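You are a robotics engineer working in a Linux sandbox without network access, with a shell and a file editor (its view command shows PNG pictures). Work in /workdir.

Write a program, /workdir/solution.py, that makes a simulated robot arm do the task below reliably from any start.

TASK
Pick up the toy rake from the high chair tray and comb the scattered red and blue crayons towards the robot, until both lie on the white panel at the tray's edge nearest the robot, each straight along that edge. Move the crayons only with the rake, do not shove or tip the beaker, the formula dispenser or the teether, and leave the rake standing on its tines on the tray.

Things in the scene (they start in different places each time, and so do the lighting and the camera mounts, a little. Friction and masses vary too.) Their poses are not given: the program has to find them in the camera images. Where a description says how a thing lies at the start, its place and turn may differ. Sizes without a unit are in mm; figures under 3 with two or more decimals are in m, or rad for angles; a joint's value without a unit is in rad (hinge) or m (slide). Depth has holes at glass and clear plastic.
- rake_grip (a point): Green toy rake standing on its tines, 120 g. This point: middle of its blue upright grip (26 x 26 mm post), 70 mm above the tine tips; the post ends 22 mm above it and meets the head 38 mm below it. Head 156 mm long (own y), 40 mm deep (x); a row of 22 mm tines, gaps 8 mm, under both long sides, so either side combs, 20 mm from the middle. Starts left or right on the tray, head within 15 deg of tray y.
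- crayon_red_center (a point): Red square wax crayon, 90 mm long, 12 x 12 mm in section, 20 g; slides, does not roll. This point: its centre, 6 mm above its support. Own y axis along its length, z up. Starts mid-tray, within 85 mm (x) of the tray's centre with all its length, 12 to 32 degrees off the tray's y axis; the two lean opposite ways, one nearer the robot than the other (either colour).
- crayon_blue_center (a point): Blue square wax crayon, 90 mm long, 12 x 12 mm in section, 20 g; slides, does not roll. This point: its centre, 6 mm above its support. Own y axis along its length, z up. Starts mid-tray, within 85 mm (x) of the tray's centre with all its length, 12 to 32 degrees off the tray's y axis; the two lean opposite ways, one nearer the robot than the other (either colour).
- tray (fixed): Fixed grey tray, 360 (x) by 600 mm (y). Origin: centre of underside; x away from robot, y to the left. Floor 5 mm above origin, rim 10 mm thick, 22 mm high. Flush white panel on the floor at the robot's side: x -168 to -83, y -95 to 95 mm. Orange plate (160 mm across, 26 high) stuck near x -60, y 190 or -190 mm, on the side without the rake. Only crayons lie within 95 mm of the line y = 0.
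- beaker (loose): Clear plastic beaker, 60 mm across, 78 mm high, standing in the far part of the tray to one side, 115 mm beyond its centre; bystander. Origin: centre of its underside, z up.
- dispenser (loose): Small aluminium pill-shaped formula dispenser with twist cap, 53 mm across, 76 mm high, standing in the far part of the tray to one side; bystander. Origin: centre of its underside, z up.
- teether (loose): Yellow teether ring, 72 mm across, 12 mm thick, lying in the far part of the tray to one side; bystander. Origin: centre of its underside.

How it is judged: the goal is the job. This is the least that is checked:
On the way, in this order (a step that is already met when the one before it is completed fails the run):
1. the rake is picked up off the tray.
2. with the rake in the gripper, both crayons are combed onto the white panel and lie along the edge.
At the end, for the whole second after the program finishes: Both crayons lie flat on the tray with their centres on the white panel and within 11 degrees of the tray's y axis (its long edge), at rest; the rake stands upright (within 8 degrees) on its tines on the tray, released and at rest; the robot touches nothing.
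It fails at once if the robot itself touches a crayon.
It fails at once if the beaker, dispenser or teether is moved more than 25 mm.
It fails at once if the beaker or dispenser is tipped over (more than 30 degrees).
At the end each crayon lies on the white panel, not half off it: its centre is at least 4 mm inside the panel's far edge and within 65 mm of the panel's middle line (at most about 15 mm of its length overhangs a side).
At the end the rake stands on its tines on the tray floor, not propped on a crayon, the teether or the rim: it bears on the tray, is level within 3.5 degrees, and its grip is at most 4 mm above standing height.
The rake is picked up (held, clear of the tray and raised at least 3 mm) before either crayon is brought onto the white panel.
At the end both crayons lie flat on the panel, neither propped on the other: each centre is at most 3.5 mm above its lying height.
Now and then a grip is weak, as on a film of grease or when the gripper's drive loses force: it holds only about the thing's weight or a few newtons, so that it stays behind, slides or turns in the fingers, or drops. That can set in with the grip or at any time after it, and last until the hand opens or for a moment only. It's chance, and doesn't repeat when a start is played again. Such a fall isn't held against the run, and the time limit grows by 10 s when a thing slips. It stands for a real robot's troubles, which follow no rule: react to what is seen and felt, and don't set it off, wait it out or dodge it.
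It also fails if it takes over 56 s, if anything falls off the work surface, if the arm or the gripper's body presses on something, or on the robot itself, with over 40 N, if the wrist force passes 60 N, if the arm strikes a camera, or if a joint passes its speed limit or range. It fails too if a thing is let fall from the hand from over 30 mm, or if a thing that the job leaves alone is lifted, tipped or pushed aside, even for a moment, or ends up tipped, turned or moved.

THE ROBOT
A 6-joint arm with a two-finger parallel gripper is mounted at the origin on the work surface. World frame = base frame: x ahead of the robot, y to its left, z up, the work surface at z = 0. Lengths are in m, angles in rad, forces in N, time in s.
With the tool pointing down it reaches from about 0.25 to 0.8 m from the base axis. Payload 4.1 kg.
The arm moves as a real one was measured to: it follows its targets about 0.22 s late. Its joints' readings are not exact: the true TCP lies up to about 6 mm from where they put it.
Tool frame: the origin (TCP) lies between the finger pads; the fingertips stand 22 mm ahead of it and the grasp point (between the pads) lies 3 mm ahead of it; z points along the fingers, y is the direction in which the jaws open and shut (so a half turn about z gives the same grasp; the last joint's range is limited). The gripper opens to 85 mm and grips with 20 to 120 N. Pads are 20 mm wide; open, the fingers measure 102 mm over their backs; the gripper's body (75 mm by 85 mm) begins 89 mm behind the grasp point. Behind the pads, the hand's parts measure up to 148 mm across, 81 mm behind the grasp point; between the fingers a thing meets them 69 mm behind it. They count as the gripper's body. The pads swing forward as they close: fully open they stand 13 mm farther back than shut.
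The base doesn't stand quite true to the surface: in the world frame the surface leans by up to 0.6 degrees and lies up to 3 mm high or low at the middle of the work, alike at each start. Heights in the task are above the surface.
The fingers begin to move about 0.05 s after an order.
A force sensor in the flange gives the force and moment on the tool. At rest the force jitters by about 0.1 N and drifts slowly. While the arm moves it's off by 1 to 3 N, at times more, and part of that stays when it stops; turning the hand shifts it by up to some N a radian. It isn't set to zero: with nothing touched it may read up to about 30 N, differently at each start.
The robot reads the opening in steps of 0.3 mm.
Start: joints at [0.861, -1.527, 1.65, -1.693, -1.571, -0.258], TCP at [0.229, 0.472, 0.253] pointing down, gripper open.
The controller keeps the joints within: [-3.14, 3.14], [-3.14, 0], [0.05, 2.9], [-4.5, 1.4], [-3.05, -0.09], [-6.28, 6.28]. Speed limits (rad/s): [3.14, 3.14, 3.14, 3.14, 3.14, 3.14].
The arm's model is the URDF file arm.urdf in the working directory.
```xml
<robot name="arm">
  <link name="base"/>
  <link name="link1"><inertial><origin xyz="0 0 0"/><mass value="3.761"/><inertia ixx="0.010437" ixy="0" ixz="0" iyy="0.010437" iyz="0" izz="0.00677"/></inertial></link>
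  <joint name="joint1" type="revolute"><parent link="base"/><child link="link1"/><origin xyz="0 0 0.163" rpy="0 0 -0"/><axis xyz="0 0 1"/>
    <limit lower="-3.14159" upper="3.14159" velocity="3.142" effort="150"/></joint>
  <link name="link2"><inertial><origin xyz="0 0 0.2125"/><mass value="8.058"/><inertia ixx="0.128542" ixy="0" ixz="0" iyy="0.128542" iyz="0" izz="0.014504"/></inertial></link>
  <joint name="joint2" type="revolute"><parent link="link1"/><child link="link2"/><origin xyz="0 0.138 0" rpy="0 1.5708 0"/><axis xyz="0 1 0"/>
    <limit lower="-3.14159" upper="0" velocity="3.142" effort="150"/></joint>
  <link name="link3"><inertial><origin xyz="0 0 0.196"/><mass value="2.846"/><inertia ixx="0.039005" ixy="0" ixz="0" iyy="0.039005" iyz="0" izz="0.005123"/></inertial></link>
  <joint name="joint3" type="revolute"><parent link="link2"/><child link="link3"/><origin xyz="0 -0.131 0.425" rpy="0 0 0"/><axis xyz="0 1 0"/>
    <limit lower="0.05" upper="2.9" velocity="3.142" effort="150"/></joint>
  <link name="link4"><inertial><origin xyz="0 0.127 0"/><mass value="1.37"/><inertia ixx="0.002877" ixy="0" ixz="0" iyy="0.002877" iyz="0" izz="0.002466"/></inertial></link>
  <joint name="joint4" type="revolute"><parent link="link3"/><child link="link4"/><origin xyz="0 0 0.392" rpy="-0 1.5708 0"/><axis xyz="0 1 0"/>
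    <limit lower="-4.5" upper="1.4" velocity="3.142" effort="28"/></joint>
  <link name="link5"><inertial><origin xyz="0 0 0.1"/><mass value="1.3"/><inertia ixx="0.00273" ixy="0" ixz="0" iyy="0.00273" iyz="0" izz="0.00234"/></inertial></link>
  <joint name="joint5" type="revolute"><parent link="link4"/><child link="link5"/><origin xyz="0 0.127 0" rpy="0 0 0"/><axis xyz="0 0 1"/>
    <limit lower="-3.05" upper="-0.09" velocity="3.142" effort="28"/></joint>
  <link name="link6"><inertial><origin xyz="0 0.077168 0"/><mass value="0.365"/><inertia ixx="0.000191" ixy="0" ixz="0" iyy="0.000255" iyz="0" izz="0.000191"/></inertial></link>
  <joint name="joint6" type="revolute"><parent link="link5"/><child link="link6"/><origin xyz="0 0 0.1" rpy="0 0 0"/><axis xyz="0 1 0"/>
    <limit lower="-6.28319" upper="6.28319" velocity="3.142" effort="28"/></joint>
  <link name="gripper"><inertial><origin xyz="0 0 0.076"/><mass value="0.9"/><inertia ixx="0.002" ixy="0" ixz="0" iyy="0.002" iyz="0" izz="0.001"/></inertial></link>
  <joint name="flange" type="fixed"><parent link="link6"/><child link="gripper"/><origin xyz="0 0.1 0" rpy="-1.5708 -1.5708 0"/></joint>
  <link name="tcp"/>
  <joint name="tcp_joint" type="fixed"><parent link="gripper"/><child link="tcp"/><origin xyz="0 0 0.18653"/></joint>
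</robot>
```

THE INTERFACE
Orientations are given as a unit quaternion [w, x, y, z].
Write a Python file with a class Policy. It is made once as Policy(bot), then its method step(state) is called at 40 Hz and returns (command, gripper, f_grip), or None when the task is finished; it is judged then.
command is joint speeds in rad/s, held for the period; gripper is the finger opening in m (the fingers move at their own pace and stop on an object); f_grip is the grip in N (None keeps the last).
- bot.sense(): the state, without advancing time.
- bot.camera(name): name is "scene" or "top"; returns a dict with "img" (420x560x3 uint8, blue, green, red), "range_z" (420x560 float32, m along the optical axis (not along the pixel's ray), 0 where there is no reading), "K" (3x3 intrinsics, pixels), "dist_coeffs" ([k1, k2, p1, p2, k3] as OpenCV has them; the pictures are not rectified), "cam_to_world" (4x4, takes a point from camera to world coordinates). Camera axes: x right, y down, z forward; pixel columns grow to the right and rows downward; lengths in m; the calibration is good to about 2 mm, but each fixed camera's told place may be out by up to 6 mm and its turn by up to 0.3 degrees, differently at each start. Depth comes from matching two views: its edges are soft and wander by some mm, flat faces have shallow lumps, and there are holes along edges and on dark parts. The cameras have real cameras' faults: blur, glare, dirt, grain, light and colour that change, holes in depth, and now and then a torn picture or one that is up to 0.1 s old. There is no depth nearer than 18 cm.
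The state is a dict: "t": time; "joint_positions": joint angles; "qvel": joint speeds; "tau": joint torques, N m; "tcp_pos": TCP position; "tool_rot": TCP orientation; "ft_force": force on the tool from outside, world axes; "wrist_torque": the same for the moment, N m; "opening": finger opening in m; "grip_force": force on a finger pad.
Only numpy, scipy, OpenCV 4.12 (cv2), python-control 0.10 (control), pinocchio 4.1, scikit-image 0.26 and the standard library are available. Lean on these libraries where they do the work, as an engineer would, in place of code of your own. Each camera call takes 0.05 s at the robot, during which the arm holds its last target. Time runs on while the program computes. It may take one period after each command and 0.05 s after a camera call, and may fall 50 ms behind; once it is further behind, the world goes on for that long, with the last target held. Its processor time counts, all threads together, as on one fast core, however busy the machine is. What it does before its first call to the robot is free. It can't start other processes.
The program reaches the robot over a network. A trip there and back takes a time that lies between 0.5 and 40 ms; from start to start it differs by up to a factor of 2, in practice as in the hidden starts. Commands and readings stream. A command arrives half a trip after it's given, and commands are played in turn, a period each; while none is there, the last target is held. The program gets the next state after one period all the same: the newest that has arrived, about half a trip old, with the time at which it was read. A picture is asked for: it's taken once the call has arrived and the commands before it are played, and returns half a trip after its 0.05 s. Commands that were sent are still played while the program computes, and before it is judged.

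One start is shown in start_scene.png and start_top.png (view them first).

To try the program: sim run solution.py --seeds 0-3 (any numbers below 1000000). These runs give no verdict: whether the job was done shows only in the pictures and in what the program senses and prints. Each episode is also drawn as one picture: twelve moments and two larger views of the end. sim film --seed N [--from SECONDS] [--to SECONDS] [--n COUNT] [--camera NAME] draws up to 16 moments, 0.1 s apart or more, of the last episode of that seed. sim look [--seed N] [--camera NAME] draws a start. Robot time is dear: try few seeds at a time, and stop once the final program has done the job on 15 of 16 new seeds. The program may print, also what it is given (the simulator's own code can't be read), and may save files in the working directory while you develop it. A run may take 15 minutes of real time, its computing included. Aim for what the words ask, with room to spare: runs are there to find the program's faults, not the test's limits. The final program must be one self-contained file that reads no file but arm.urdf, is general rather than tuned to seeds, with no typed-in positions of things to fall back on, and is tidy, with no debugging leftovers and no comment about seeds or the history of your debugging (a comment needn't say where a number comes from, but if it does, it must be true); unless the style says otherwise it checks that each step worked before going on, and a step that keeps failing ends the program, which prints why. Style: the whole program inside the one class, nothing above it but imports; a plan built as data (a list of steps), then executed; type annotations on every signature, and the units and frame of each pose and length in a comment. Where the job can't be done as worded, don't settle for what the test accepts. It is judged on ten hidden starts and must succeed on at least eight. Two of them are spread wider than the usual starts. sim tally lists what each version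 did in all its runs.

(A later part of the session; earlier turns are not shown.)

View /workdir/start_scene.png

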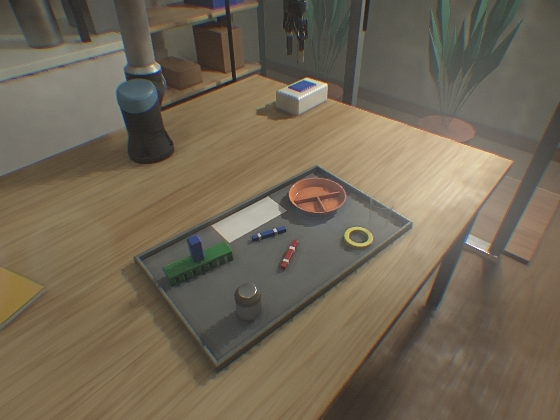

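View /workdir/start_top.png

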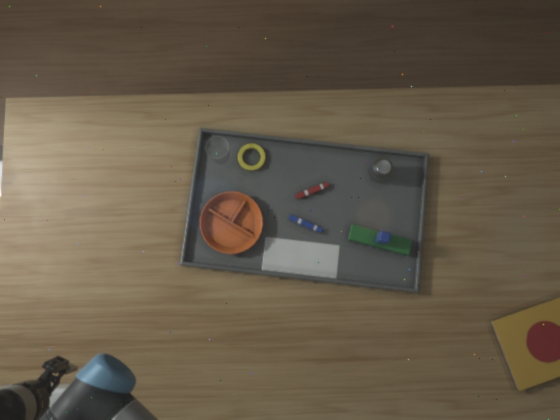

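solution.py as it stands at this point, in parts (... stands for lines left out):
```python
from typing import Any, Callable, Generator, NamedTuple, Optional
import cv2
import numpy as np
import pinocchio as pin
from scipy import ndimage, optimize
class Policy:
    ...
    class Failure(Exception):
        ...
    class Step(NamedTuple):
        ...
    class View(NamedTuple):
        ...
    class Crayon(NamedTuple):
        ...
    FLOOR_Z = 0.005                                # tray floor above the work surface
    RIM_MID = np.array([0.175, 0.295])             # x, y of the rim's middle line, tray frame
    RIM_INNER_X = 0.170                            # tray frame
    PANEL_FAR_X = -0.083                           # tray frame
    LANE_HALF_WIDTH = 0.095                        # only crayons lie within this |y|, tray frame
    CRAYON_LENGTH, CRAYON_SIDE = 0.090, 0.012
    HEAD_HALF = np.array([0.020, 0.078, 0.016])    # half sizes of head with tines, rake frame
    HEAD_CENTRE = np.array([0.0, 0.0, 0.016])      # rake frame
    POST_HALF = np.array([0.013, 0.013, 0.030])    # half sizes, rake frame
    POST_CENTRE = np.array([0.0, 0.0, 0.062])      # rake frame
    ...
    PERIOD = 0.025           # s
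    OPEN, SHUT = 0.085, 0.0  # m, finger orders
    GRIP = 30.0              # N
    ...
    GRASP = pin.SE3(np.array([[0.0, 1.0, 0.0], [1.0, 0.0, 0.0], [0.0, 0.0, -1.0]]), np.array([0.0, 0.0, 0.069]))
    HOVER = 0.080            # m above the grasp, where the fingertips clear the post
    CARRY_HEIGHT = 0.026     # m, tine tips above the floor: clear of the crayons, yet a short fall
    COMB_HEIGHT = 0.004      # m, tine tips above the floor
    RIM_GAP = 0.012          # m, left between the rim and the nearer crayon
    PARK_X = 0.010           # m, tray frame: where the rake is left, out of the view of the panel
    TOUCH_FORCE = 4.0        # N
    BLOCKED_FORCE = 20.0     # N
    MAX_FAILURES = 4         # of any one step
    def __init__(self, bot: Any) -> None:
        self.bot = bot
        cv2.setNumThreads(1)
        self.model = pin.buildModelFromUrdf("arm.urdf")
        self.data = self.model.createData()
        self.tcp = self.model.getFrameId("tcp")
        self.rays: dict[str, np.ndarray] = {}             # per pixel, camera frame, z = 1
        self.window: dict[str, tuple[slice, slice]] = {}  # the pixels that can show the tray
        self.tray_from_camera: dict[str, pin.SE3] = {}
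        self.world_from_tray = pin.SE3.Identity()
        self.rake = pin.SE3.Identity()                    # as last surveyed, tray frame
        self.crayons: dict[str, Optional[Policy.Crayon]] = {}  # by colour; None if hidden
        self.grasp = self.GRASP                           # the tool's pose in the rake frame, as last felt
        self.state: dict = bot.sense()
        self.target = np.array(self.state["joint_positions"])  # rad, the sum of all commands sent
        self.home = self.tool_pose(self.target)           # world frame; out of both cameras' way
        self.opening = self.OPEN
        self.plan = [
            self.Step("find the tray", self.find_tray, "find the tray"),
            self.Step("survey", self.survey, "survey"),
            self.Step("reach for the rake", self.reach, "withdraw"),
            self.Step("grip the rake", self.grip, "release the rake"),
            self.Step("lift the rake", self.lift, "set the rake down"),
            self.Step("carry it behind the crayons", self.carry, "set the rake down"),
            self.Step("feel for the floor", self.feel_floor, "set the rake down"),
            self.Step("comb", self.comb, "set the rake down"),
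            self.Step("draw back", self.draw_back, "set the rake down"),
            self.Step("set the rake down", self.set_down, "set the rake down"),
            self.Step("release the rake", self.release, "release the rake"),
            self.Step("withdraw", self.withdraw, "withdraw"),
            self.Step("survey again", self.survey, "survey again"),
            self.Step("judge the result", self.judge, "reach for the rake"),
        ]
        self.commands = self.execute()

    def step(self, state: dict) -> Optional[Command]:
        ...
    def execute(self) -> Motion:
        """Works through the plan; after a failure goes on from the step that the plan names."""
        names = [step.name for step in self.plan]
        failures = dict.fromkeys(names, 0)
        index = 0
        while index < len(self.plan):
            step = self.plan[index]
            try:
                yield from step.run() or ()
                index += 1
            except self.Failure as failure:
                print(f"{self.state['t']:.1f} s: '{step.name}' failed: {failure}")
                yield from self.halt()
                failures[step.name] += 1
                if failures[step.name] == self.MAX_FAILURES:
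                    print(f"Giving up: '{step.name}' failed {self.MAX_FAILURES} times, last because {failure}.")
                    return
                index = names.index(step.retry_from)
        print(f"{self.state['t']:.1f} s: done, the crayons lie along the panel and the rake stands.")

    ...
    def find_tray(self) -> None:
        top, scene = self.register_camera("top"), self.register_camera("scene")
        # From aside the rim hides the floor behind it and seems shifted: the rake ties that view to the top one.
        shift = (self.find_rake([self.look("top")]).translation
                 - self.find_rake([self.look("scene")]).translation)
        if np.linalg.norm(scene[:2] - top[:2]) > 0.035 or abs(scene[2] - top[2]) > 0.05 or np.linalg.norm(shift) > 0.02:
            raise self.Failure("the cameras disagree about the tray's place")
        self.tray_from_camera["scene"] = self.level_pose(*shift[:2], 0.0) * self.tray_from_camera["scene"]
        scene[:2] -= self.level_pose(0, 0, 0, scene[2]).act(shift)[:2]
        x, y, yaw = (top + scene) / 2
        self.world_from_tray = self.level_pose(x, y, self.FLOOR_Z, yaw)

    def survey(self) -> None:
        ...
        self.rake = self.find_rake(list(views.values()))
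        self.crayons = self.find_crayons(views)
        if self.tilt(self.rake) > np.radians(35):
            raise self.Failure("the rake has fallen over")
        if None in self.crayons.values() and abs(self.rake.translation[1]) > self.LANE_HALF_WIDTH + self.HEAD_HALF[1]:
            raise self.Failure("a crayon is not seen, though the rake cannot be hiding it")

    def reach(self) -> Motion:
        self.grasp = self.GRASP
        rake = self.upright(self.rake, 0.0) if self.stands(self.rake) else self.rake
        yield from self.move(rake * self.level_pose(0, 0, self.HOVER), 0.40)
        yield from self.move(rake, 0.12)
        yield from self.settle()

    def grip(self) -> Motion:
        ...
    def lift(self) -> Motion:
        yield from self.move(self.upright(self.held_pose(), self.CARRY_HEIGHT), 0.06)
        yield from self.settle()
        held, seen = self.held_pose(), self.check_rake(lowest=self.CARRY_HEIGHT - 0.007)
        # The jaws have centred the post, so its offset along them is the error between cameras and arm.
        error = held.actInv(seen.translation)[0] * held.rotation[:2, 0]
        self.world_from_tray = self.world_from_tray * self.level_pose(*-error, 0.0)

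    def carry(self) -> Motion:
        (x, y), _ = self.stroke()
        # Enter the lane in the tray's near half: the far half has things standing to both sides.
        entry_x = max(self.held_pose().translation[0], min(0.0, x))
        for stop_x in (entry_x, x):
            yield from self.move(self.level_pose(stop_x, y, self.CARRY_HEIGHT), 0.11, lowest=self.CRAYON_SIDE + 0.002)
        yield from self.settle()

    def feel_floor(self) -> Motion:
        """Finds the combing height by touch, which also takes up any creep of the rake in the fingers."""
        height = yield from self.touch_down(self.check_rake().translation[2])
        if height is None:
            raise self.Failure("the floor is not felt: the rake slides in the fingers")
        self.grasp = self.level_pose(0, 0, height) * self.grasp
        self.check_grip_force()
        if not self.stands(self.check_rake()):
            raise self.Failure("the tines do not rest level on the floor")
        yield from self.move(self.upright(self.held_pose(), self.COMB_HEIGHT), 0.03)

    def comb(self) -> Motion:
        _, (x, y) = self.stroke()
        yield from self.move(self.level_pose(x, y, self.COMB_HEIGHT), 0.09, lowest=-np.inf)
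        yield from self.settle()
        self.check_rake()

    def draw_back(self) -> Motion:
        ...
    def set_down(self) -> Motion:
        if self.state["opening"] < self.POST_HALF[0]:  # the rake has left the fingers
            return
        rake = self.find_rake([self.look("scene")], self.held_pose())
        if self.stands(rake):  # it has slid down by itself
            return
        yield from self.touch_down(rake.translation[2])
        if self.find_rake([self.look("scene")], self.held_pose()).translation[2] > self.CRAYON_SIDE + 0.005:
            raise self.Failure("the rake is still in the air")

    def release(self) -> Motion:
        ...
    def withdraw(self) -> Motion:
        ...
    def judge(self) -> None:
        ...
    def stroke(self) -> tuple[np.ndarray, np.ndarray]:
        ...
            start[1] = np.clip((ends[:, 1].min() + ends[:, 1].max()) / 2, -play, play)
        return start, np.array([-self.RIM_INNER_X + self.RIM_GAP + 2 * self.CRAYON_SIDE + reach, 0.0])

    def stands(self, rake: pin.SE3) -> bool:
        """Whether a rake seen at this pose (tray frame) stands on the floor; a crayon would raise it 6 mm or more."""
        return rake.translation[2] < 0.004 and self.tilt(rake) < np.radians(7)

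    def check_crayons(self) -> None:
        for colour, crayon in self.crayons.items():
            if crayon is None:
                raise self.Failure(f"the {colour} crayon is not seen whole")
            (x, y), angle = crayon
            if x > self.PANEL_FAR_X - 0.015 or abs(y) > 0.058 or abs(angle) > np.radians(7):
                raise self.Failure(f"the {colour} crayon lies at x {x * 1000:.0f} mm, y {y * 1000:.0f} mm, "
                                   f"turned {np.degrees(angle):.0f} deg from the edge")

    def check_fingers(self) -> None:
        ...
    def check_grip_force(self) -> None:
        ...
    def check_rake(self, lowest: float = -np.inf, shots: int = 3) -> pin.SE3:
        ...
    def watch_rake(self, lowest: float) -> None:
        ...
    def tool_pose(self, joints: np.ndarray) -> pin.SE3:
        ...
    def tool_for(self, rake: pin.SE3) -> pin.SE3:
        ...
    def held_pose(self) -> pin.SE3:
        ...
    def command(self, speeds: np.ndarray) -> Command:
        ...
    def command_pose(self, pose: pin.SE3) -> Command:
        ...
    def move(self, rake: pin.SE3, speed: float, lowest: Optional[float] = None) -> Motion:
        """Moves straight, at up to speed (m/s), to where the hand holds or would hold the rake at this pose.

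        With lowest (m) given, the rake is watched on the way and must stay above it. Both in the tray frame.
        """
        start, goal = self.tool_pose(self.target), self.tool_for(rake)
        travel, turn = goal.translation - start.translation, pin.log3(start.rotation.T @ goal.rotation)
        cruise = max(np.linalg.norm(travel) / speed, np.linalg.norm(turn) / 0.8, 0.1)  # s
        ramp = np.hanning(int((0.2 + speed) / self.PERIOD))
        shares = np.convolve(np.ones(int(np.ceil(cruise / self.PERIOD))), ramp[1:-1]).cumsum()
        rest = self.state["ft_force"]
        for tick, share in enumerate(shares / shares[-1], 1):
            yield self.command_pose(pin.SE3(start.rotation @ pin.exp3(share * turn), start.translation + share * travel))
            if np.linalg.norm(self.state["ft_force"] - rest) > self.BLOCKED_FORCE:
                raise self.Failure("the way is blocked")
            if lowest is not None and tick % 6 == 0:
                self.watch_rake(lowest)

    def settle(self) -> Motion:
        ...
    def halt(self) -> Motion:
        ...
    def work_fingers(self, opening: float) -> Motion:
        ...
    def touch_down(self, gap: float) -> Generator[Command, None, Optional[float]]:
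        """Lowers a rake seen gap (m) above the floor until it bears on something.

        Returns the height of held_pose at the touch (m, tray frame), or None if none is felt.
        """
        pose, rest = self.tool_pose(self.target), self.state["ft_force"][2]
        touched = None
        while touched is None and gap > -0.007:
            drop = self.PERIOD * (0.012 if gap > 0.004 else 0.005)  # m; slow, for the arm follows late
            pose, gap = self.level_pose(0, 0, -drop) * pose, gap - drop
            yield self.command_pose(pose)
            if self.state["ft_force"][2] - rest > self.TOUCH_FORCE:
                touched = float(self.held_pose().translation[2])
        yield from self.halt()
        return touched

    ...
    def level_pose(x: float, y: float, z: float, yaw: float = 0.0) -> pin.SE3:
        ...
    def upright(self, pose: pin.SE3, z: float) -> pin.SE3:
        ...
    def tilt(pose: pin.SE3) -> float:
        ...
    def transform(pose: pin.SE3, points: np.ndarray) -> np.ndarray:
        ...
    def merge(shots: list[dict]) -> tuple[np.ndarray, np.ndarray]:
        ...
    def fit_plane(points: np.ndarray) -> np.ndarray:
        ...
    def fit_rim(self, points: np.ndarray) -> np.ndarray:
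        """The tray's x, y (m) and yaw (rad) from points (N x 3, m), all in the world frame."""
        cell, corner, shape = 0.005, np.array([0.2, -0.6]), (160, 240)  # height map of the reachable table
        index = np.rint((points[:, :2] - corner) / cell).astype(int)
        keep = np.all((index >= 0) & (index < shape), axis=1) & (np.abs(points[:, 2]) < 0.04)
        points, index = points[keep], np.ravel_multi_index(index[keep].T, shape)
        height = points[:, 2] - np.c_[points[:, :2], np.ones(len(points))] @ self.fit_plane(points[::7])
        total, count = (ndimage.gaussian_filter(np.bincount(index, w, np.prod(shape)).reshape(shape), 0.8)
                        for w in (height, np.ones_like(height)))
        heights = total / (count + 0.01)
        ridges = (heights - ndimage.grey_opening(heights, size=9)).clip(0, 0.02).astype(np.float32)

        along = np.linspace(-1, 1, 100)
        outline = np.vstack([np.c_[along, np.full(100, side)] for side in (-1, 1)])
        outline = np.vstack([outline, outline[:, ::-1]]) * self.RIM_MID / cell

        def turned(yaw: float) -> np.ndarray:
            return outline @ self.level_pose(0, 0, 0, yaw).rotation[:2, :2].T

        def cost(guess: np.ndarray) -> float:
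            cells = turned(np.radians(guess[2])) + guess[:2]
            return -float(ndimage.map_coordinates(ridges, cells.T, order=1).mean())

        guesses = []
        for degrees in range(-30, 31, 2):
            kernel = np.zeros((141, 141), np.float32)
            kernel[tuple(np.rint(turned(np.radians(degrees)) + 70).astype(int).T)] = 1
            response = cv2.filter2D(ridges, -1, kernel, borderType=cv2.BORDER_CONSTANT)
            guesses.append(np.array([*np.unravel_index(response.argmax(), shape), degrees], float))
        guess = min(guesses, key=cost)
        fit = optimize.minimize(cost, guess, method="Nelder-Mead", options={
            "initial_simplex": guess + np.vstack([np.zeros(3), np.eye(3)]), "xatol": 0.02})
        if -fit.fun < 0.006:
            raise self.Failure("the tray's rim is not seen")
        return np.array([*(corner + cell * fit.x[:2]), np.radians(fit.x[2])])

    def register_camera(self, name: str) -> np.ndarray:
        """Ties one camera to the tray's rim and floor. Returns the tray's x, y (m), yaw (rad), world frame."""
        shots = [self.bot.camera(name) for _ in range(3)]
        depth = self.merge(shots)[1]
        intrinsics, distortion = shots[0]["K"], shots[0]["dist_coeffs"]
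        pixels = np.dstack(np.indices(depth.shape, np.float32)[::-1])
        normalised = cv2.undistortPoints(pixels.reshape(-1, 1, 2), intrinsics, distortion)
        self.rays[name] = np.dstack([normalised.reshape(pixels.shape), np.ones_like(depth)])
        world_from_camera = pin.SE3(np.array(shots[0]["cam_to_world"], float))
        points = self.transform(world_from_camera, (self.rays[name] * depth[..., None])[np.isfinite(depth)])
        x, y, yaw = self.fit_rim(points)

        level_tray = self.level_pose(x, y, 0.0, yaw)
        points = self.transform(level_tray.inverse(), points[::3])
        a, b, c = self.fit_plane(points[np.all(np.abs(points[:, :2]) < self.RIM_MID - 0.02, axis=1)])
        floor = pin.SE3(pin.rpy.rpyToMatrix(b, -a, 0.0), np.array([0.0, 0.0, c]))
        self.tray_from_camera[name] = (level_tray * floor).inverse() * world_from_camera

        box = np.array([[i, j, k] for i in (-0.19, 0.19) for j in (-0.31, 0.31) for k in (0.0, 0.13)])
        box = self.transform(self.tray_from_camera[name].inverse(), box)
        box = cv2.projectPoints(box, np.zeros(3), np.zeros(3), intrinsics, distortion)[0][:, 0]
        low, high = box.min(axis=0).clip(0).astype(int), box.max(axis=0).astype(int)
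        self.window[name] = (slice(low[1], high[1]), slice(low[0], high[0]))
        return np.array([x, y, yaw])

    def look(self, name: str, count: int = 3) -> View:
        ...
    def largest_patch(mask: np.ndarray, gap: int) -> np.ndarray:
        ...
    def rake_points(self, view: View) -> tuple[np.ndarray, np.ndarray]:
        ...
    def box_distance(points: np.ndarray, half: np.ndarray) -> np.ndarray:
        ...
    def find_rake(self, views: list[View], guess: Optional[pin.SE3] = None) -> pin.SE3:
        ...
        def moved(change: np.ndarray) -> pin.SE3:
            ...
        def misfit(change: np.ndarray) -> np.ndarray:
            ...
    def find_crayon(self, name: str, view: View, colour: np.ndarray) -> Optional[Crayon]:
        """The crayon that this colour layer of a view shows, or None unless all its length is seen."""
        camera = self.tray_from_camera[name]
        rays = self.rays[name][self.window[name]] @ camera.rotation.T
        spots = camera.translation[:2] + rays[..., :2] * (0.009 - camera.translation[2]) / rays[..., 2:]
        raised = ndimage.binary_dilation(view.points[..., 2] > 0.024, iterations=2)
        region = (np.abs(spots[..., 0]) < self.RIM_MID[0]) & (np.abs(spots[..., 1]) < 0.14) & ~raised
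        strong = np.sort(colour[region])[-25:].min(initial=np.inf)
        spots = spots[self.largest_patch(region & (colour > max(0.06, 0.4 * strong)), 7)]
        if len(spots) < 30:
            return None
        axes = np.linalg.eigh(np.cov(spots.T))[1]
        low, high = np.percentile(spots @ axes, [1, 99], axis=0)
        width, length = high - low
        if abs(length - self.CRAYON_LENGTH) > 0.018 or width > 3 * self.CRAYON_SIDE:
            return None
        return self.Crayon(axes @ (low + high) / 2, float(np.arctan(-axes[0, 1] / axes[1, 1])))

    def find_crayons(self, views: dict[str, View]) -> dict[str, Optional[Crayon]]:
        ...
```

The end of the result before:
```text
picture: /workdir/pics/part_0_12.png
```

```bash
cd /workdir; python3 - <<'E'
import pickle,numpy as np,glob
np.set_printoptions(precision=1,suppress=True,linewidth=200)
L,R=pickle.load(open('data/r6650_-685.pkl','rb'))
f0=L[0][0]['ft_force']
for st,tg,c in L:
    if 8.6<st['t']<10.6: print(f"{st['t']:.2f}",c[:5],st['tcp_pos']*1e3,st['ft_force']-f0,round(st['opening']*1e3,1),round(st['grip_force'],1))
for f in glob.glob('data/r*'):
    L,R=pickle.load(open(f,'rb'));o={}
    for st,tg,c in L:o.setdefault(c[:5],[]).append(st['ft_force'])
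    fe=np.array(o['feel '])[:60,2]
    print(f,{k:round(float(np.linalg.norm(np.array(v)-v[0],axis=1).max()),1) for k,v in o.items()},round(np.ptp(fe),1))
E
```

View /workdir/pics/part_0_12.png

```text
8.67 carry [ 633.9 -137.4   99.9] [ 0.4 -0.4 -0.5] 25.2 30.9
8.69 carry [ 634.8 -135.6   99.9] [ 0.7  0.5 -0.8] 25.2 30.9
8.72 carry [ 635.5 -133.9   99.9] [-0.   0.1 -1.2] 25.2 30.9
8.74 carry [ 636.3 -132.3   99.9] [-0.2 -0.3 -1.1] 25.2 30.9
8.77 carry [ 637.  -130.6   99.9] [ 0.  -0.4 -1. ] 25.2 30.9
8.79 carry [ 637.8 -128.9   99.9] [ 0.1 -0.8  0.3] 26.5 0.0
8.88 carry [ 640.9 -122.6  100. ] [ 1.5 -1.1  0.8] 28.9 0.0
8.90 carry [ 641.7 -120.7  100. ] [ 0.8 -0.2 -0.1] 28.9 0.1
8.93 carry [ 642.4 -119.   100. ] [-0.1 -1.   0.5] 28.9 0.9
8.95 carry [ 643.2 -117.4  100. ] [ 0.  -1.5  1.5] 28.9 1.3
8.97 carry [ 644.  -115.8  100. ] [-0.6 -2.2  2.2] 28.9 2.3
9.00 carry [ 644.8 -114.1  100.1] [ 0.7 -1.2  0.9] 28.9 1.6
9.14 carry [ 649.6 -103.7  100.2] [ 0.7 -1.   2.3] 28.9 1.9
9.17 carry [ 650.2 -102.4  100.2] [ 0.6 -0.9  2.2] 28.9 1.8
9.19 carry [ 650.7 -101.3  100.2] [ 0.9 -0.6  2.3] 28.9 1.7
9.22 carry [ 651.  -100.7  100.2] [ 1.1 -0.   2. ] 28.9 1.7
9.24 carry [ 650.9 -100.9  100.2] [0.8 0.3 2. ] 28.9 1.5
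9.27 carry [ 650.7 -101.4  100.2] [1.3 0.4 1.8] 28.9 1.3
9.29 carry [ 650.3 -102.3  100.2] [1.  0.9 1.5] 28.9 1.4
9.32 carry [ 649.8 -103.3  100.2] [0.3 0.8 1.5] 28.9 1.6
9.34 carry [ 649.3 -104.3  100.2] [0.3 0.9 0.8] 28.9 1.4
9.37 carry [ 648.9 -105.2  100.2] [0.  0.2 1. ] 28.9 1.4
9.39 carry [ 648.5 -106.   100.2] [0.2 0.8 0.8] 28.9 1.4
9.42 carry [ 648.2 -106.7  100.2] [0.4 0.3 0.9] 28.9 1.2
9.44 carry [ 648.  -107.3  100.2] [0.1 0.6 0.9] 28.9 1.1
9.47 carry [ 647.8 -107.7  100.2] [0.2 0.2 0. ] 28.9 1.1
9.49 set t [ 647.6 -108.1  100.1] [0.4 0.7 0. ] 28.9 1.0
9.69 set t [ 647.  -109.4  100.1] [0.2 0.3 0.3] 28.9 0.5
9.72 set t [ 647.  -109.5  100.1] [0.5 0.6 0.3] 28.9 0.5
9.74 set t [ 647.  -109.5  100.1] [0.8 0.6 0.2] 28.9 0.4
9.77 set t [ 646.9 -109.6  100.1] [0.4 0.6 0.5] 28.9 0.4
9.79 set t [ 646.9 -109.6  100.1] [0.6 0.3 0.9] 28.9 0.5
9.82 set t [ 646.9 -109.6  100. ] [0.7 0.3 1.2] 28.9 0.6
9.84 set t [ 647.  -109.6   99.9] [0.6 0.2 1.4] 28.9 0.8
9.87 set t [ 647.  -109.7   99.8] [0.9 0.3 2.5] 28.9 1.0
9.89 set t [ 647.  -109.7   99.7] [ 0.3 -0.2  3. ] 28.9 1.3
9.92 set t [ 647.1 -109.8   99.5] [ 0.3 -0.3  3.7] 28.9 1.6
9.94 set t [ 647.1 -109.8   99.4] [ 0.5 -0.3  4.5] 28.9 2.0
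9.97 set t [ 647.1 -109.8   99.2] [ 0.4 -0.4  5.3] 28.9 2.4
9.99 set t [ 647.2 -109.9   99.1] [ 0.5 -0.4  5.6] 28.9 2.8
10.02 set t [ 647.2 -109.9   98.9] [ 0.8 -0.8  6.5] 28.9 3.3
10.04 set t [ 647.3 -109.9   98.8] [ 0.7 -0.4  7.1] 28.9 3.6
10.07 set t [ 647.3 -110.    98.8] [ 0.5 -0.6  6.8] 28.9 3.7
10.09 set t [ 647.3 -110.    98.9] [ 0.7 -0.6  6.4] 28.9 3.4
10.12 set t [ 647.3 -110.    98.9] [ 0.5 -0.2  5. ] 28.9 3.1
10.14 set t [ 647.2 -109.9   99. ] [ 0.4 -0.   4.1] 28.9 2.8
10.17 set t [ 647.2 -109.9   99.1] [ 0.4 -0.3  3.4] 28.9 2.6
10.19 set t [ 647.2 -109.9   99.1] [ 0.6 -0.   2.6] 28.9 2.4
10.22 set t [ 647.2 -109.9   99.2] [ 0.7 -0.1  2.3] 28.9 2.2
10.24 set t [ 647.2 -109.9   99.2] [ 0.4 -0.   2.1] 28.9 2.1
10.27 set t [ 647.1 -109.9   99.3] [ 0.7 -0.   1.9] 28.9 2.0
10.29 set t [ 647.1 -109.8   99.3] [ 0.7 -0.2  1.6] 28.9 1.9
10.32 relea [ 647.1 -109.8   99.3] [0.7 0.1 1.4] 28.9 1.8
10.53 relea [ 647.1 -109.8   99.4] [0.6 0.5 0.5] 28.9 1.6
10.55 relea [ 647.1 -109.8   99.4] [0.5 0.4 0.7] 28.9 1.6
10.57 relea [ 647.1 -109.8   99.4] [0.4 0.4 0.3] 30.3 0.1
data/r4865_1457.pkl {'reach': 3.5, 'grip ': 19.1, 'lift ': 4.4, 'carry': 1.6, 'feel ': 9.6, 'comb': 2.2, 'draw ': 2.4, 'relea': 1.0, 'withd': 2.7, 'judge': 0.0} 1.1
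data/r5549_78.pkl {'reach': 3.2, 'grip ': 3.5, 'lift ': 3.4, 'carry': 2.2, 'set t': 9.1, 'relea': 1.4, 'withd': 2.8, 'judge': 0.6, 'feel ': 7.1, 'comb': 1.5, 'draw ': 1.6} 1.2
data/r5927_711.pkl {'reach': 2.3, 'grip ': 2.2, 'lift ': 5.0, 'carry': 1.8, 'feel ': 13.4, 'comb': 1.6, 'draw ': 1.6, 'set t': 17.7, 'relea': 2.8, 'withd': 2.9, 'judge': 0.0} 1.4
data/r6308_-60.pkl {'reach': 2.5, 'grip ': 9.9, 'lift ': 4.4, 'carry': 2.1, 'feel ': 13.6, 'comb': 1.5, 'draw ': 1.3, 'set t': 16.0, 'relea': 3.0, 'withd': 3.8, 'judge': 0.0} 1.2
data/r5437_-519.pkl {'reach': 2.8, 'grip ': 16.7, 'lift ': 4.1, 'carry': 1.7, 'feel ': 18.3, 'comb': 1.8, 'draw ': 2.1, 'set t': 24.1, 'relea': 4.4, 'withd': 3.0, 'judge': 0.0} 1.2
data/r5629_83.pkl {'reach': 3.2, 'grip ': 3.9, 'lift ': 4.4, 'carry': 2.1, 'set t': 9.8, 'relea': 1.5, 'withd': 2.9, 'judge': 0.8, 'feel ': 8.2, 'comb': 1.9, 'draw ': 1.6} 1.2
data/r6650_-685.pkl {'reach': 4.0, 'grip ': 5.3, 'lift ': 4.3, 'carry': 4.1, 'set t': 7.1, 'relea': 2.5, 'withd': 2.7, 'judge': 0.8, 'feel ': 6.6, 'comb': 1.6, 'draw ': 2.0} 1.5
data/r6759_-472.pkl {'reach': 3.3, 'grip ': 2.3, 'lift ': 3.5, 'carry': 2.0, 'feel ': 10.1, 'comb': 1.8, 'draw ': 1.8, 'set t': 13.3, 'relea': 2.1, 'withd': 3.2, 'judge': 0.0} 1.4
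data/r6629_-410.pkl {'reach': 2.9, 'grip ': 2.2, 'lift ': 4.2, 'carry': 1.6, 'feel ': 11.0, 'comb': 1.8, 'draw ': 1.8, 'set t': 13.6, 'relea': 1.8, 'withd': 2.7, 'judge': 0.0} 0.9
data/r6220_-954.pkl {'reach': 2.5, 'grip ': 3.3, 'lift ': 4.7, 'carry': 1.9, 'feel ': 13.3, 'comb': 1.7, 'draw ': 2.5, 'set t': 16.9, 'relea': 2.4, 'withd': 3.1, 'judge': 0.0} 0.8
```

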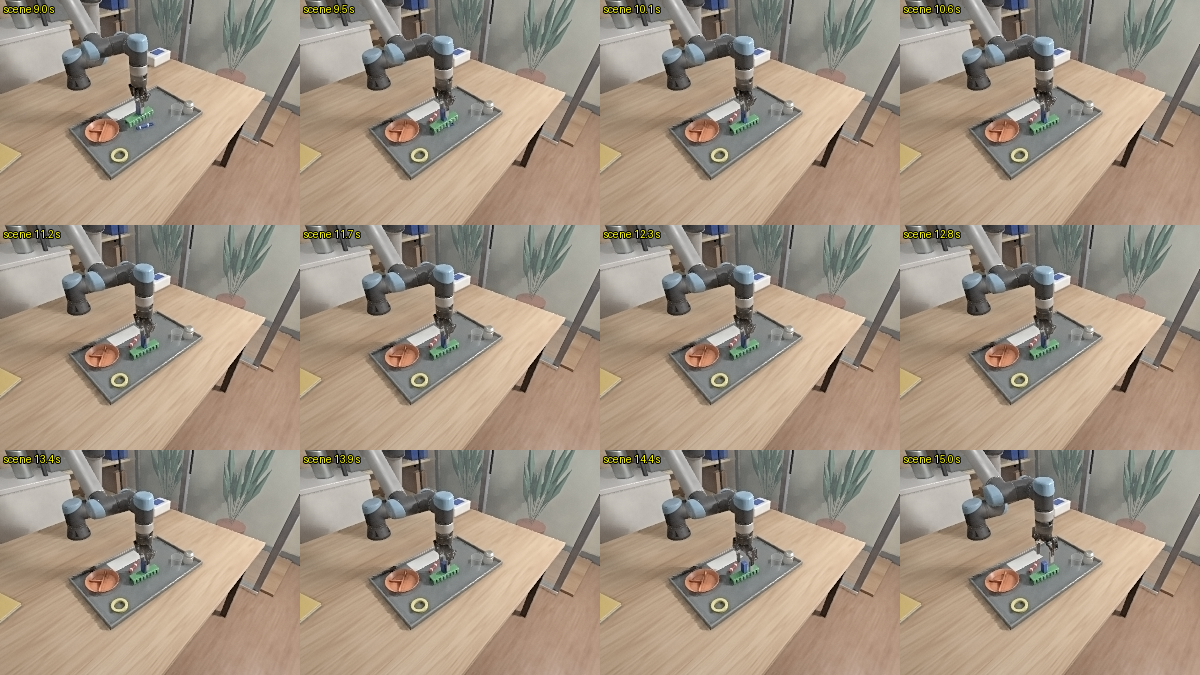

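```bash
cd /workdir; python3 - <<'E'
s=open('solution.py').read()
def rep(a,b):
    global s
    assert s.count(a)==1,a
    s=s.replace(a,b)
rep('''        print(f"{self.state['t']:.1f} s: done, the crayons lie along the panel and the rake stands.")
''','''        print(f"{self.state['t']:.1f} s: done. The rake stands;", "; ".join(map(self.describe, self.crayons)))
''')
rep('''    def check_crayons(self) -> None:
''','''    def describe(self, colour: str) -> str:
        """Where a crayon was last seen, tray frame."""
        (x, y), angle = self.crayons[colour]
        return (f"the {colour} crayon lies at x {x * 1000:.0f} mm, y {y * 1000:.0f} mm, "
                f"{np.degrees(angle):.1f} deg from the edge")

    def check_crayons(self) -> None:
        """Checks that both crayons lie well inside the panel and along its edge."""
''')
rep('''                raise self.Failure(f"the {colour} crayon lies at x {x * 1000:.0f} mm, y {y * 1000:.0f} mm, "
                                   f"turned {np.degrees(angle):.0f} deg from the edge")
''','''                raise self.Failure(self.describe(colour))
''')
rep('''        top, scene = self.register_camera("top"), self.register_camera("scene")
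''','''        """Registers both cameras to the tray, and the tray to the arm by the mean of what they tell."""
        top, scene = self.register_camera("top"), self.register_camera("scene")  # x, y (m), yaw (rad), world frame
''')
rep('''                 - self.find_rake([self.look("scene")]).translation)
        if np.linalg.norm(scene[:2] - top[:2]) > 0.035 or abs(scene[2] - top[2]) > 0.05 or np.linalg.norm(shift) > 0.02:
''','''                 - self.find_rake([self.look("scene")]).translation)  # m, tray frame
        if max(np.linalg.norm(scene[:2] - top[:2]), np.linalg.norm(shift)) > 0.04 or abs(scene[2] - top[2]) > 0.05:
''')
rep('''    def reach(self) -> Motion:
''','''    def reach(self) -> Motion:
        """Comes down along the post, also when the rake leans on a crayon."""
''')
rep("if self.stands(self.rake) else self.rake\n","if self.stands(self.rake) else self.rake  # tray frame\n")
rep("self.check_rake(lowest=self.CARRY_HEIGHT - 0.007)\n","self.check_rake(lowest=self.CARRY_HEIGHT - 0.007)  # tray frame\n")
rep("held.rotation[:2, 0]\n","held.rotation[:2, 0]  # m, tray frame\n")
rep("        (x, y), _ = self.stroke()\n","        (x, y), _ = self.stroke()  # m, tray frame\n")
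rep("        _, (x, y) = self.stroke()\n","        _, (x, y) = self.stroke()  # m, tray frame\n")
rep("self.check_rake().translation[2])\n","self.check_rake().translation[2])  # m, tray frame\n")
rep('''        rake = self.find_rake([self.look("scene")], self.held_pose())\n''','''        rake = self.find_rake([self.look("scene")], self.held_pose())  # tray frame\n''')
rep("self.tool_pose(self.target), self.tool_for(rake)\n","self.tool_pose(self.target), self.tool_for(rake)  # world frame\n")
rep('''self.state["ft_force"][2]
        touched''','''self.state["ft_force"][2]  # world frame; N
        touched''')
rep('''        self.tray_from_camera: dict[str, pin.SE3] = {}
        self.world_from_tray = pin.SE3.Identity()
''','''        self.tray_from_camera: dict[str, pin.SE3] = {}    # each camera's pose, tray frame
        self.world_from_tray = pin.SE3.Identity()         # the tray's pose, world frame
''')
rep("# height map of the reachable table","# m, world frame: a map of the table")
rep("for k in (0.0, 0.13)])\n","for k in (0.0, 0.13)])  # m, tray\n")
rep("        spots = camera.translation[:2]","        # x, y (m, tray frame) at which each pixel's ray passes the height of a crayon's visible faces.\n        spots = camera.translation[:2]")
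rep('''        ramp = np.hanning(int((0.2 + speed) / self.PERIOD))
''','''        ramp = np.hanning(int((0.2 + speed) / self.PERIOD))  # faster moves take longer to start and stop
''')
rep('''            yield self.command_pose(pin.SE3(start.rotation @ pin.exp3(share * turn), start.translation + share * travel))
''','''            rotation = start.rotation @ pin.exp3(share * turn)
            yield self.command_pose(pin.SE3(rotation, start.translation + share * travel))
''')
rep('''        self.crayons: dict[str, Optional[Policy.Crayon]] = {}  # by colour; None if hidden''','''        self.crayons: dict[str, Optional[Policy.Crayon]] = {}  # by colour, tray frame; None if hidden''')
open('solution.py','w').write(s)
E
awk 'length>120{print FILENAME": "FNR}' solution.py; sed -n 1,330p solution.py; sim run solution.py --seeds 100-107
```

```text
from typing import Any, Callable, Generator, NamedTuple, Optional

import cv2
import numpy as np
import pinocchio as pin
from scipy import ndimage, optimize


class Policy:
    """Combs two crayons onto the tray's white panel with a toy rake.

    Lengths are in m, angles in rad, forces in N, times in s. Poses are pin.SE3. Frames:
      world  the robot's base frame, as its joint readings give it
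      tray   origin in the middle of the floor's top face, x away from the robot, y left, z up
      rake   origin in the middle between the tine tips, y along the head, z up the post
      tool   origin at the TCP, z along the fingers, y the way the jaws move
    """

    # Joint speeds (rad/s), finger opening (m), grip (N).
    Command = tuple[np.ndarray, float, float]
    # Yields one command per period.
    Motion = Generator[Command, None, None]

    class Failure(Exception):
        """A step did not work; the message says why."""

    class Step(NamedTuple):
        name: str
        run: Callable[[], Any]  # does the step and checks it; a Motion if it moves the robot
        retry_from: str         # name of the step to go on from when this one fails

    class View(NamedTuple):
        """The pixels of one camera that can show the tray, colours relative to the grey floor."""
        points: np.ndarray  # HxWx3, m, tray frame; NaN without depth
        green: np.ndarray   # HxW, how much of each colour a pixel shows
        blue: np.ndarray
        red: np.ndarray

    class Crayon(NamedTuple):
        centre: np.ndarray  # x, y in m, tray frame
        angle: float        # rad, about z from the tray's y axis

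    # The things, in m.
    FLOOR_Z = 0.005                                # tray floor above the work surface
    RIM_MID = np.array([0.175, 0.295])             # x, y of the rim's middle line, tray frame
    RIM_INNER_X = 0.170                            # tray frame
    PANEL_FAR_X = -0.083                           # tray frame
    LANE_HALF_WIDTH = 0.095                        # only crayons lie within this |y|, tray frame
    CRAYON_LENGTH, CRAYON_SIDE = 0.090, 0.012
    HEAD_HALF = np.array([0.020, 0.078, 0.016])    # half sizes of head with tines, rake frame
    HEAD_CENTRE = np.array([0.0, 0.0, 0.016])      # rake frame
    POST_HALF = np.array([0.013, 0.013, 0.030])    # half sizes, rake frame
    POST_CENTRE = np.array([0.0, 0.0, 0.062])      # rake frame

    # The way of working.
    PERIOD = 0.025           # s
    OPEN, SHUT = 0.085, 0.0  # m, finger orders
    GRIP = 30.0              # N
    # The tool's pose in the rake frame: pointing down, jaws across the head. The pads sit so deep
    # on the post that a rake which slides to the floor from carrying height is still between them.
    GRASP = pin.SE3(np.array([[0.0, 1.0, 0.0], [1.0, 0.0, 0.0], [0.0, 0.0, -1.0]]), np.array([0.0, 0.0, 0.069]))
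    HOVER = 0.080            # m above the grasp, where the fingertips clear the post
    CARRY_HEIGHT = 0.026     # m, tine tips above the floor: clear of the crayons, yet a short fall
    COMB_HEIGHT = 0.004      # m, tine tips above the floor
    RIM_GAP = 0.012          # m, left between the rim and the nearer crayon
    PARK_X = 0.010           # m, tray frame: where the rake is left, out of the view of the panel
    TOUCH_FORCE = 4.0        # N
    BLOCKED_FORCE = 20.0     # N
    MAX_FAILURES = 4         # of any one step

    def __init__(self, bot: Any) -> None:
        self.bot = bot
        cv2.setNumThreads(1)
        self.model = pin.buildModelFromUrdf("arm.urdf")
        self.data = self.model.createData()
        self.tcp = self.model.getFrameId("tcp")
        self.rays: dict[str, np.ndarray] = {}             # per pixel, camera frame, z = 1
        self.window: dict[str, tuple[slice, slice]] = {}  # the pixels that can show the tray
        self.tray_from_camera: dict[str, pin.SE3] = {}    # each camera's pose, tray frame
        self.world_from_tray = pin.SE3.Identity()         # the tray's pose, world frame
        self.rake = pin.SE3.Identity()                    # as last surveyed, tray frame
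        self.crayons: dict[str, Optional[Policy.Crayon]] = {}  # by colour, tray frame; None if hidden
        self.grasp = self.GRASP                           # the tool's pose in the rake frame, as last felt
        self.state: dict = bot.sense()
        self.target = np.array(self.state["joint_positions"])  # rad, the sum of all commands sent
        self.home = self.tool_pose(self.target)           # world frame; out of both cameras' way
        self.opening = self.OPEN
        self.plan = [
            self.Step("find the tray", self.find_tray, "find the tray"),
            self.Step("survey", self.survey, "survey"),
            self.Step("reach for the rake", self.reach, "withdraw"),
            self.Step("grip the rake", self.grip, "release the rake"),
            self.Step("lift the rake", self.lift, "set the rake down"),
            self.Step("carry it behind the crayons", self.carry, "set the rake down"),
            self.Step("feel for the floor", self.feel_floor, "set the rake down"),
            self.Step("comb", self.comb, "set the rake down"),
            self.Step("draw back", self.draw_back, "set the rake down"),
            self.Step("set the rake down", self.set_down, "set the rake down"),
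            self.Step("release the rake", self.release, "release the rake"),
            self.Step("withdraw", self.withdraw, "withdraw"),
            self.Step("survey again", self.survey, "survey again"),
            self.Step("judge the result", self.judge, "reach for the rake"),
        ]
        self.commands = self.execute()

    def step(self, state: dict) -> Optional[Command]:
        self.state = state
        return next(self.commands, None)

    def execute(self) -> Motion:
        """Works through the plan; after a failure goes on from the step that the plan names."""
        names = [step.name for step in self.plan]
        failures = dict.fromkeys(names, 0)
        index = 0
        while index < len(self.plan):
            step = self.plan[index]
            try:
                yield from step.run() or ()
                index += 1
            except self.Failure as failure:
                print(f"{self.state['t']:.1f} s: '{step.name}' failed: {failure}")
                yield from self.halt()
                failures[step.name] += 1
                if failures[step.name] == self.MAX_FAILURES:
                    print(f"Giving up: '{step.name}' failed {self.MAX_FAILURES} times, last because {failure}.")
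                    return
                index = names.index(step.retry_from)
        print(f"{self.state['t']:.1f} s: done. The rake stands;", "; ".join(map(self.describe, self.crayons)))

    # ---------------------------------------------------------------- steps

    def find_tray(self) -> None:
        """Registers both cameras to the tray, and the tray to the arm by the mean of what they tell."""
        top, scene = self.register_camera("top"), self.register_camera("scene")  # x, y (m), yaw (rad), world frame
        # From aside the rim hides the floor behind it and seems shifted: the rake ties that view to the top one.
        shift = (self.find_rake([self.look("top")]).translation
                 - self.find_rake([self.look("scene")]).translation)  # m, tray frame
        if max(np.linalg.norm(scene[:2] - top[:2]), np.linalg.norm(shift)) > 0.04 or abs(scene[2] - top[2]) > 0.05:
            raise self.Failure("the cameras disagree about the tray's place")
        self.tray_from_camera["scene"] = self.level_pose(*shift[:2], 0.0) * self.tray_from_camera["scene"]
        scene[:2] -= self.level_pose(0, 0, 0, scene[2]).act(shift)[:2]
        x, y, yaw = (top + scene) / 2
        self.world_from_tray = self.level_pose(x, y, self.FLOOR_Z, yaw)

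    def survey(self) -> None:
        """Finds the rake and the crayons while the arm is out of the way."""
        views = {name: self.look(name) for name in ("top", "scene")}
        self.rake = self.find_rake(list(views.values()))
        self.crayons = self.find_crayons(views)
        if self.tilt(self.rake) > np.radians(35):
            raise self.Failure("the rake has fallen over")
        if None in self.crayons.values() and abs(self.rake.translation[1]) > self.LANE_HALF_WIDTH + self.HEAD_HALF[1]:
            raise self.Failure("a crayon is not seen, though the rake cannot be hiding it")

    def reach(self) -> Motion:
        """Comes down along the post, also when the rake leans on a crayon."""
        self.grasp = self.GRASP
        rake = self.upright(self.rake, 0.0) if self.stands(self.rake) else self.rake  # tray frame
        yield from self.move(rake * self.level_pose(0, 0, self.HOVER), 0.40)
        yield from self.move(rake, 0.12)
        yield from self.settle()

    def grip(self) -> Motion:
        yield from self.work_fingers(self.SHUT)
        self.check_fingers()
        self.check_grip_force()

    def lift(self) -> Motion:
        yield from self.move(self.upright(self.held_pose(), self.CARRY_HEIGHT), 0.06)
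        yield from self.settle()
        held, seen = self.held_pose(), self.check_rake(lowest=self.CARRY_HEIGHT - 0.007)  # tray frame
        # The jaws have centred the post, so its offset along them is the error between cameras and arm.
        error = held.actInv(seen.translation)[0] * held.rotation[:2, 0]  # m, tray frame
        self.world_from_tray = self.world_from_tray * self.level_pose(*-error, 0.0)

    def carry(self) -> Motion:
        (x, y), _ = self.stroke()  # m, tray frame
        # Enter the lane in the tray's near half: the far half has things standing to both sides.
        entry_x = max(self.held_pose().translation[0], min(0.0, x))
        for stop_x in (entry_x, x):
            yield from self.move(self.level_pose(stop_x, y, self.CARRY_HEIGHT), 0.11, lowest=self.CRAYON_SIDE + 0.002)
        yield from self.settle()

    def feel_floor(self) -> Motion:
        """Finds the combing height by touch, which also takes up any creep of the rake in the fingers."""
        height = yield from self.touch_down(self.check_rake().translation[2])  # m, tray frame
        if height is None:
            raise self.Failure("the floor is not felt: the rake slides in the fingers")
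        self.grasp = self.level_pose(0, 0, height) * self.grasp
        self.check_grip_force()
        if not self.stands(self.check_rake()):
            raise self.Failure("the tines do not rest level on the floor")
        yield from self.move(self.upright(self.held_pose(), self.COMB_HEIGHT), 0.03)

    def comb(self) -> Motion:
        _, (x, y) = self.stroke()  # m, tray frame
        yield from self.move(self.level_pose(x, y, self.COMB_HEIGHT), 0.09, lowest=-np.inf)
        yield from self.settle()
        self.check_rake()

    def draw_back(self) -> Motion:
        """Takes the rake to where it will be left, which also shows what the stroke has done."""
        yield from self.move(self.level_pose(self.PARK_X, 0.0, 2 * self.COMB_HEIGHT), 0.14, lowest=-np.inf)
        yield from self.settle()
        self.crayons = self.find_crayons({"scene": self.look("scene")})
        self.check_crayons()

    def set_down(self) -> Motion:
        if self.state["opening"] < self.POST_HALF[0]:  # the rake has left the fingers
            return
        rake = self.find_rake([self.look("scene")], self.held_pose())  # tray frame
        if self.stands(rake):  # it has slid down by itself
            return
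        yield from self.touch_down(rake.translation[2])
        if self.find_rake([self.look("scene")], self.held_pose()).translation[2] > self.CRAYON_SIDE + 0.005:
            raise self.Failure("the rake is still in the air")

    def release(self) -> Motion:
        yield from self.work_fingers(self.OPEN)
        if self.state["opening"] < self.OPEN - 0.01:
            raise self.Failure("the fingers do not open")

    def withdraw(self) -> Motion:
        self.grasp = self.GRASP
        yield from self.move(self.upright(self.held_pose(), self.HOVER + 0.015), 0.18)
        yield from self.move(self.world_from_tray.inverse() * self.home * self.grasp.inverse(), 0.40)
        yield from self.settle()

    def judge(self) -> None:
        self.check_crayons()
        if not self.stands(self.rake):
            raise self.Failure("the rake does not stand level on the floor")

    # ---------------------------------------------------------------- planning and checks

    def stroke(self) -> tuple[np.ndarray, np.ndarray]:
        """The rake's x, y (m, tray frame) at the start and at the end of the combing stroke."""
        reach = self.HEAD_HALF[0]                                  # m, from the rake's middle to its tines
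        play = self.LANE_HALF_WIDTH - self.HEAD_HALF[1] - 0.005    # m, sideways room of the rake in the lane
        start = np.array([self.RIM_INNER_X - reach - 0.010, 0.0])  # the whole lane, for a hidden crayon
        if None not in self.crayons.values():
            ends = np.array([centre + half * np.array([-np.sin(angle), np.cos(angle)])
                             for centre, angle in self.crayons.values()
                             for half in (-self.CRAYON_LENGTH / 2, self.CRAYON_LENGTH / 2)])
            start[0] = min(start[0], ends[:, 0].max() + self.CRAYON_SIDE / 2 + 0.018 + reach)
            start[1] = np.clip((ends[:, 1].min() + ends[:, 1].max()) / 2, -play, play)
        return start, np.array([-self.RIM_INNER_X + self.RIM_GAP + 2 * self.CRAYON_SIDE + reach, 0.0])

    def stands(self, rake: pin.SE3) -> bool:
        """Whether a rake seen at this pose (tray frame) stands on the floor; a crayon would raise it 6 mm or more."""
        return rake.translation[2] < 0.004 and self.tilt(rake) < np.radians(7)

    def describe(self, colour: str) -> str:
        """Where a crayon was last seen, tray frame."""
        (x, y), angle = self.crayons[colour]
        return (f"the {colour} crayon lies at x {x * 1000:.0f} mm, y {y * 1000:.0f} mm, "
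                f"{np.degrees(angle):.1f} deg from the edge")

    def check_crayons(self) -> None:
        """Checks that both crayons lie well inside the panel and along its edge."""
        for colour, crayon in self.crayons.items():
            if crayon is None:
                raise self.Failure(f"the {colour} crayon is not seen whole")
            (x, y), angle = crayon
            if x > self.PANEL_FAR_X - 0.015 or abs(y) > 0.058 or abs(angle) > np.radians(7):
                raise self.Failure(self.describe(colour))

    def check_fingers(self) -> None:
        if abs(self.state["opening"] - 2 * self.POST_HALF[0]) > 0.006:
            raise self.Failure(f"the fingers stand {self.state['opening'] * 1000:.0f} mm apart, not on the post")

    def check_grip_force(self) -> None:
        if self.state["grip_force"] < self.GRIP / 3:
            raise self.Failure(f"the grip is only {self.state['grip_force']:.1f} N")

    def check_rake(self, lowest: float = -np.inf, shots: int = 3) -> pin.SE3:
        """Checks that the rake follows the hand, its tines above lowest (m). Returns its seen pose; tray frame."""
        self.check_fingers()
        held = self.held_pose()
        seen = self.find_rake([self.look("scene", shots)], held)
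        shift, height = np.linalg.norm((seen.translation - held.translation)[:2]), seen.translation[2]
        if shift > 0.022 or height < lowest or self.tilt(seen) > np.radians(10):
            raise self.Failure(f"the rake has slipped: {shift * 1000:.0f} mm aside, {height * 1000:.0f} mm "
                               f"above the floor, tilted {np.degrees(self.tilt(seen)):.0f} deg")
        return seen

    def watch_rake(self, lowest: float) -> None:
        """A quick check_rake for use under way. One bad picture is not believed without a second."""
        try:
            self.check_rake(lowest, shots=1)
        except self.Failure:
            self.state = self.bot.sense()
            self.check_rake(lowest, shots=1)

    # ---------------------------------------------------------------- motion

    def tool_pose(self, joints: np.ndarray) -> pin.SE3:
        """The tool's pose (world frame) at these joint angles (rad)."""
        pin.framesForwardKinematics(self.model, self.data, joints)
        return self.data.oMf[self.tcp].copy()

    def tool_for(self, rake: pin.SE3) -> pin.SE3:
        """The tool's pose (world frame) that holds the rake at this pose (tray frame)."""
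        return self.world_from_tray * rake * self.grasp

    def held_pose(self) -> pin.SE3:
        """Where a firmly held rake is now, tray frame."""
        return self.world_from_tray.inverse() * self.tool_pose(self.state["joint_positions"]) * self.grasp.inverse()

    def command(self, speeds: np.ndarray) -> Command:
        """The command for these joint speeds (rad/s), kept well within their limit."""
        speeds = speeds / max(1.0, np.abs(speeds).max() / 2.0)
        self.target = self.target + speeds * self.PERIOD
        return speeds, self.opening, self.GRIP

    def command_pose(self, pose: pin.SE3) -> Command:
        """The command that takes the tool's target to a pose (world frame) close by."""
        joints = self.target
        for _ in range(2):
            error = pin.log6(self.tool_pose(joints).actInv(pose)).vector
            joints = joints + np.linalg.solve(pin.computeFrameJacobian(self.model, self.data, joints, self.tcp), error)
        return self.command((joints - self.target) / self.PERIOD)

    def move(self, rake: pin.SE3, speed: float, lowest: Optional[float] = None) -> Motion:
        """Moves straight, at up to speed (m/s), to where the hand holds or would hold the rake at this pose.

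        With lowest (m) given, the rake is watched on the way and must stay above it. Both in the tray frame.
        """
        start, goal = self.tool_pose(self.target), self.tool_for(rake)  # world frame
        travel, turn = goal.translation - start.translation, pin.log3(start.rotation.T @ goal.rotation)
seed 100: ran (16.52 s, 0.06 s of it while the program computed)
  peaks (forces smoothed over 0.04 s; joint_speed as a share of its limit): {'wrist_N': 30.69, 'joint_speed': 0.35}
  printed:
    9.3 s: 'carry it behind the crayons' failed: the way is blocked
    10.6 s: 'set the rake down' failed: the rake is still in the air
    12.0 s: 'set the rake down' failed: the rake is still in the air
    13.3 s: 'set the rake down' failed: the rake is still in the air
    14.6 s: 'set the rake down' failed: the rake is still in the air
    Giving up: 'set the rake down' failed 4 times, last because the rake is still in the air.
seed 101: ran (29.23 s, 0.07 s of it while the program computed)
  peaks (forces smoothed over 0.04 s; joint_speed as a share of its limit): {'wrist_N': 7.78, 'joint_speed': 0.38}
  printed:
    27.5 s: done. The rake stands; the red crayon lies at x -154 mm, y 8 mm, 0.4 deg from the edge; the blue crayon lies at x -141 mm, y -5 mm, -0.5 deg from the edge
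seed 102: ran (38.82 s, 0.07 s of it while the program computed)
  peaks (forces smoothed over 0.04 s; joint_speed as a share of its limit): {'wrist_N': 12.46, 'joint_speed': 0.38}
  printed:
    5.8 s: 'lift the rake' failed: what is seen does not fit the rake's shape
    6.4 s: 'set the rake down' failed: what is seen does not fit the rake's shape
    10.6 s: 'judge the result' failed: the red crayon lies at x 35 mm, y 4 mm, 29.9 deg from the edge
    37.1 s: done. The rake stands; the red crayon lies at x -137 mm, y -1 mm, 0.2 deg from the edge; the blue crayon lies at x -150 mm, y 7 mm, 0.2 deg from the edge
seed 103: ran (29.36 s, 0.07 s of it while the program computed)
  peaks (forces smoothed over 0.04 s; joint_speed as a share of its limit): {'wrist_N': 8.64, 'joint_speed': 0.45}
  printed:
    27.7 s: done. The rake stands; the red crayon lies at x -138 mm, y 8 mm, 0.1 deg from the edge; the blue crayon lies at x -150 mm, y -9 mm, 0.5 deg from the edge
seed 104: ran (29.79 s, 0.12 s of it while the program computed)
  peaks (forces smoothed over 0.04 s; joint_speed as a share of its limit): {'wrist_N': 9.44, 'joint_speed': 0.43}
  printed:
    28.1 s: done. The rake stands; the red crayon lies at x -154 mm, y -7 mm, 0.3 deg from the edge; the blue crayon lies at x -140 mm, y 8 mm, -0.2 deg from the edge
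seed 105: ran (28.66 s, 0.06 s of it while the program computed)
  peaks (forces smoothed over 0.04 s; joint_speed as a share of its limit): {'wrist_N': 6.41, 'joint_speed': 0.39}
  printed:
    27.0 s: done. The rake stands; the red crayon lies at x -139 mm, y 6 mm, -0.1 deg from the edge; the blue crayon lies at x -152 mm, y -3 mm, 0.5 deg from the edge
seed 106: ran (29.78 s, 0.07 s of it while the program computed)
  peaks (forces smoothed over 0.04 s; joint_speed as a share of its limit): {'wrist_N': 9.48, 'joint_speed': 0.37}
  printed:
    28.1 s: done. The rake stands; the red crayon lies at x -139 mm, y 6 mm, -0.4 deg from the edge; the blue crayon lies at x -151 mm, y -6 mm, -0.6 deg from the edge
seed 107: ran (28.91 s)
  peaks (forces smoothed over 0.04 s; joint_speed as a share of its limit): {'wrist_N': 9.95, 'joint_speed': 0.38}
  printed:
    27.2 s: done. The rake stands; the red crayon lies at x -155 mm, y 9 mm, -1.0 deg from the edge; the blue crayon lies at x -142 mm, y -12 mm, 0.2 deg from the edge
seed 100 drawn, picture: /workdir/pics/film_28_100.png
seed 101 drawn, picture: /workdir/pics/film_28_101.png
seed 102 drawn, picture: /workdir/pics/film_28_102.png
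seed 103 drawn, picture: /workdir/pics/film_28_103.png
seed 104 drawn, picture: /workdir/pics/film_28_104.png
seed 105 drawn, picture: /workdir/pics/film_28_105.png
seed 106 drawn, picture: /workdir/pics/film_28_106.png
seed 107 drawn, picture: /workdir/pics/film_28_107.png
8 run
```

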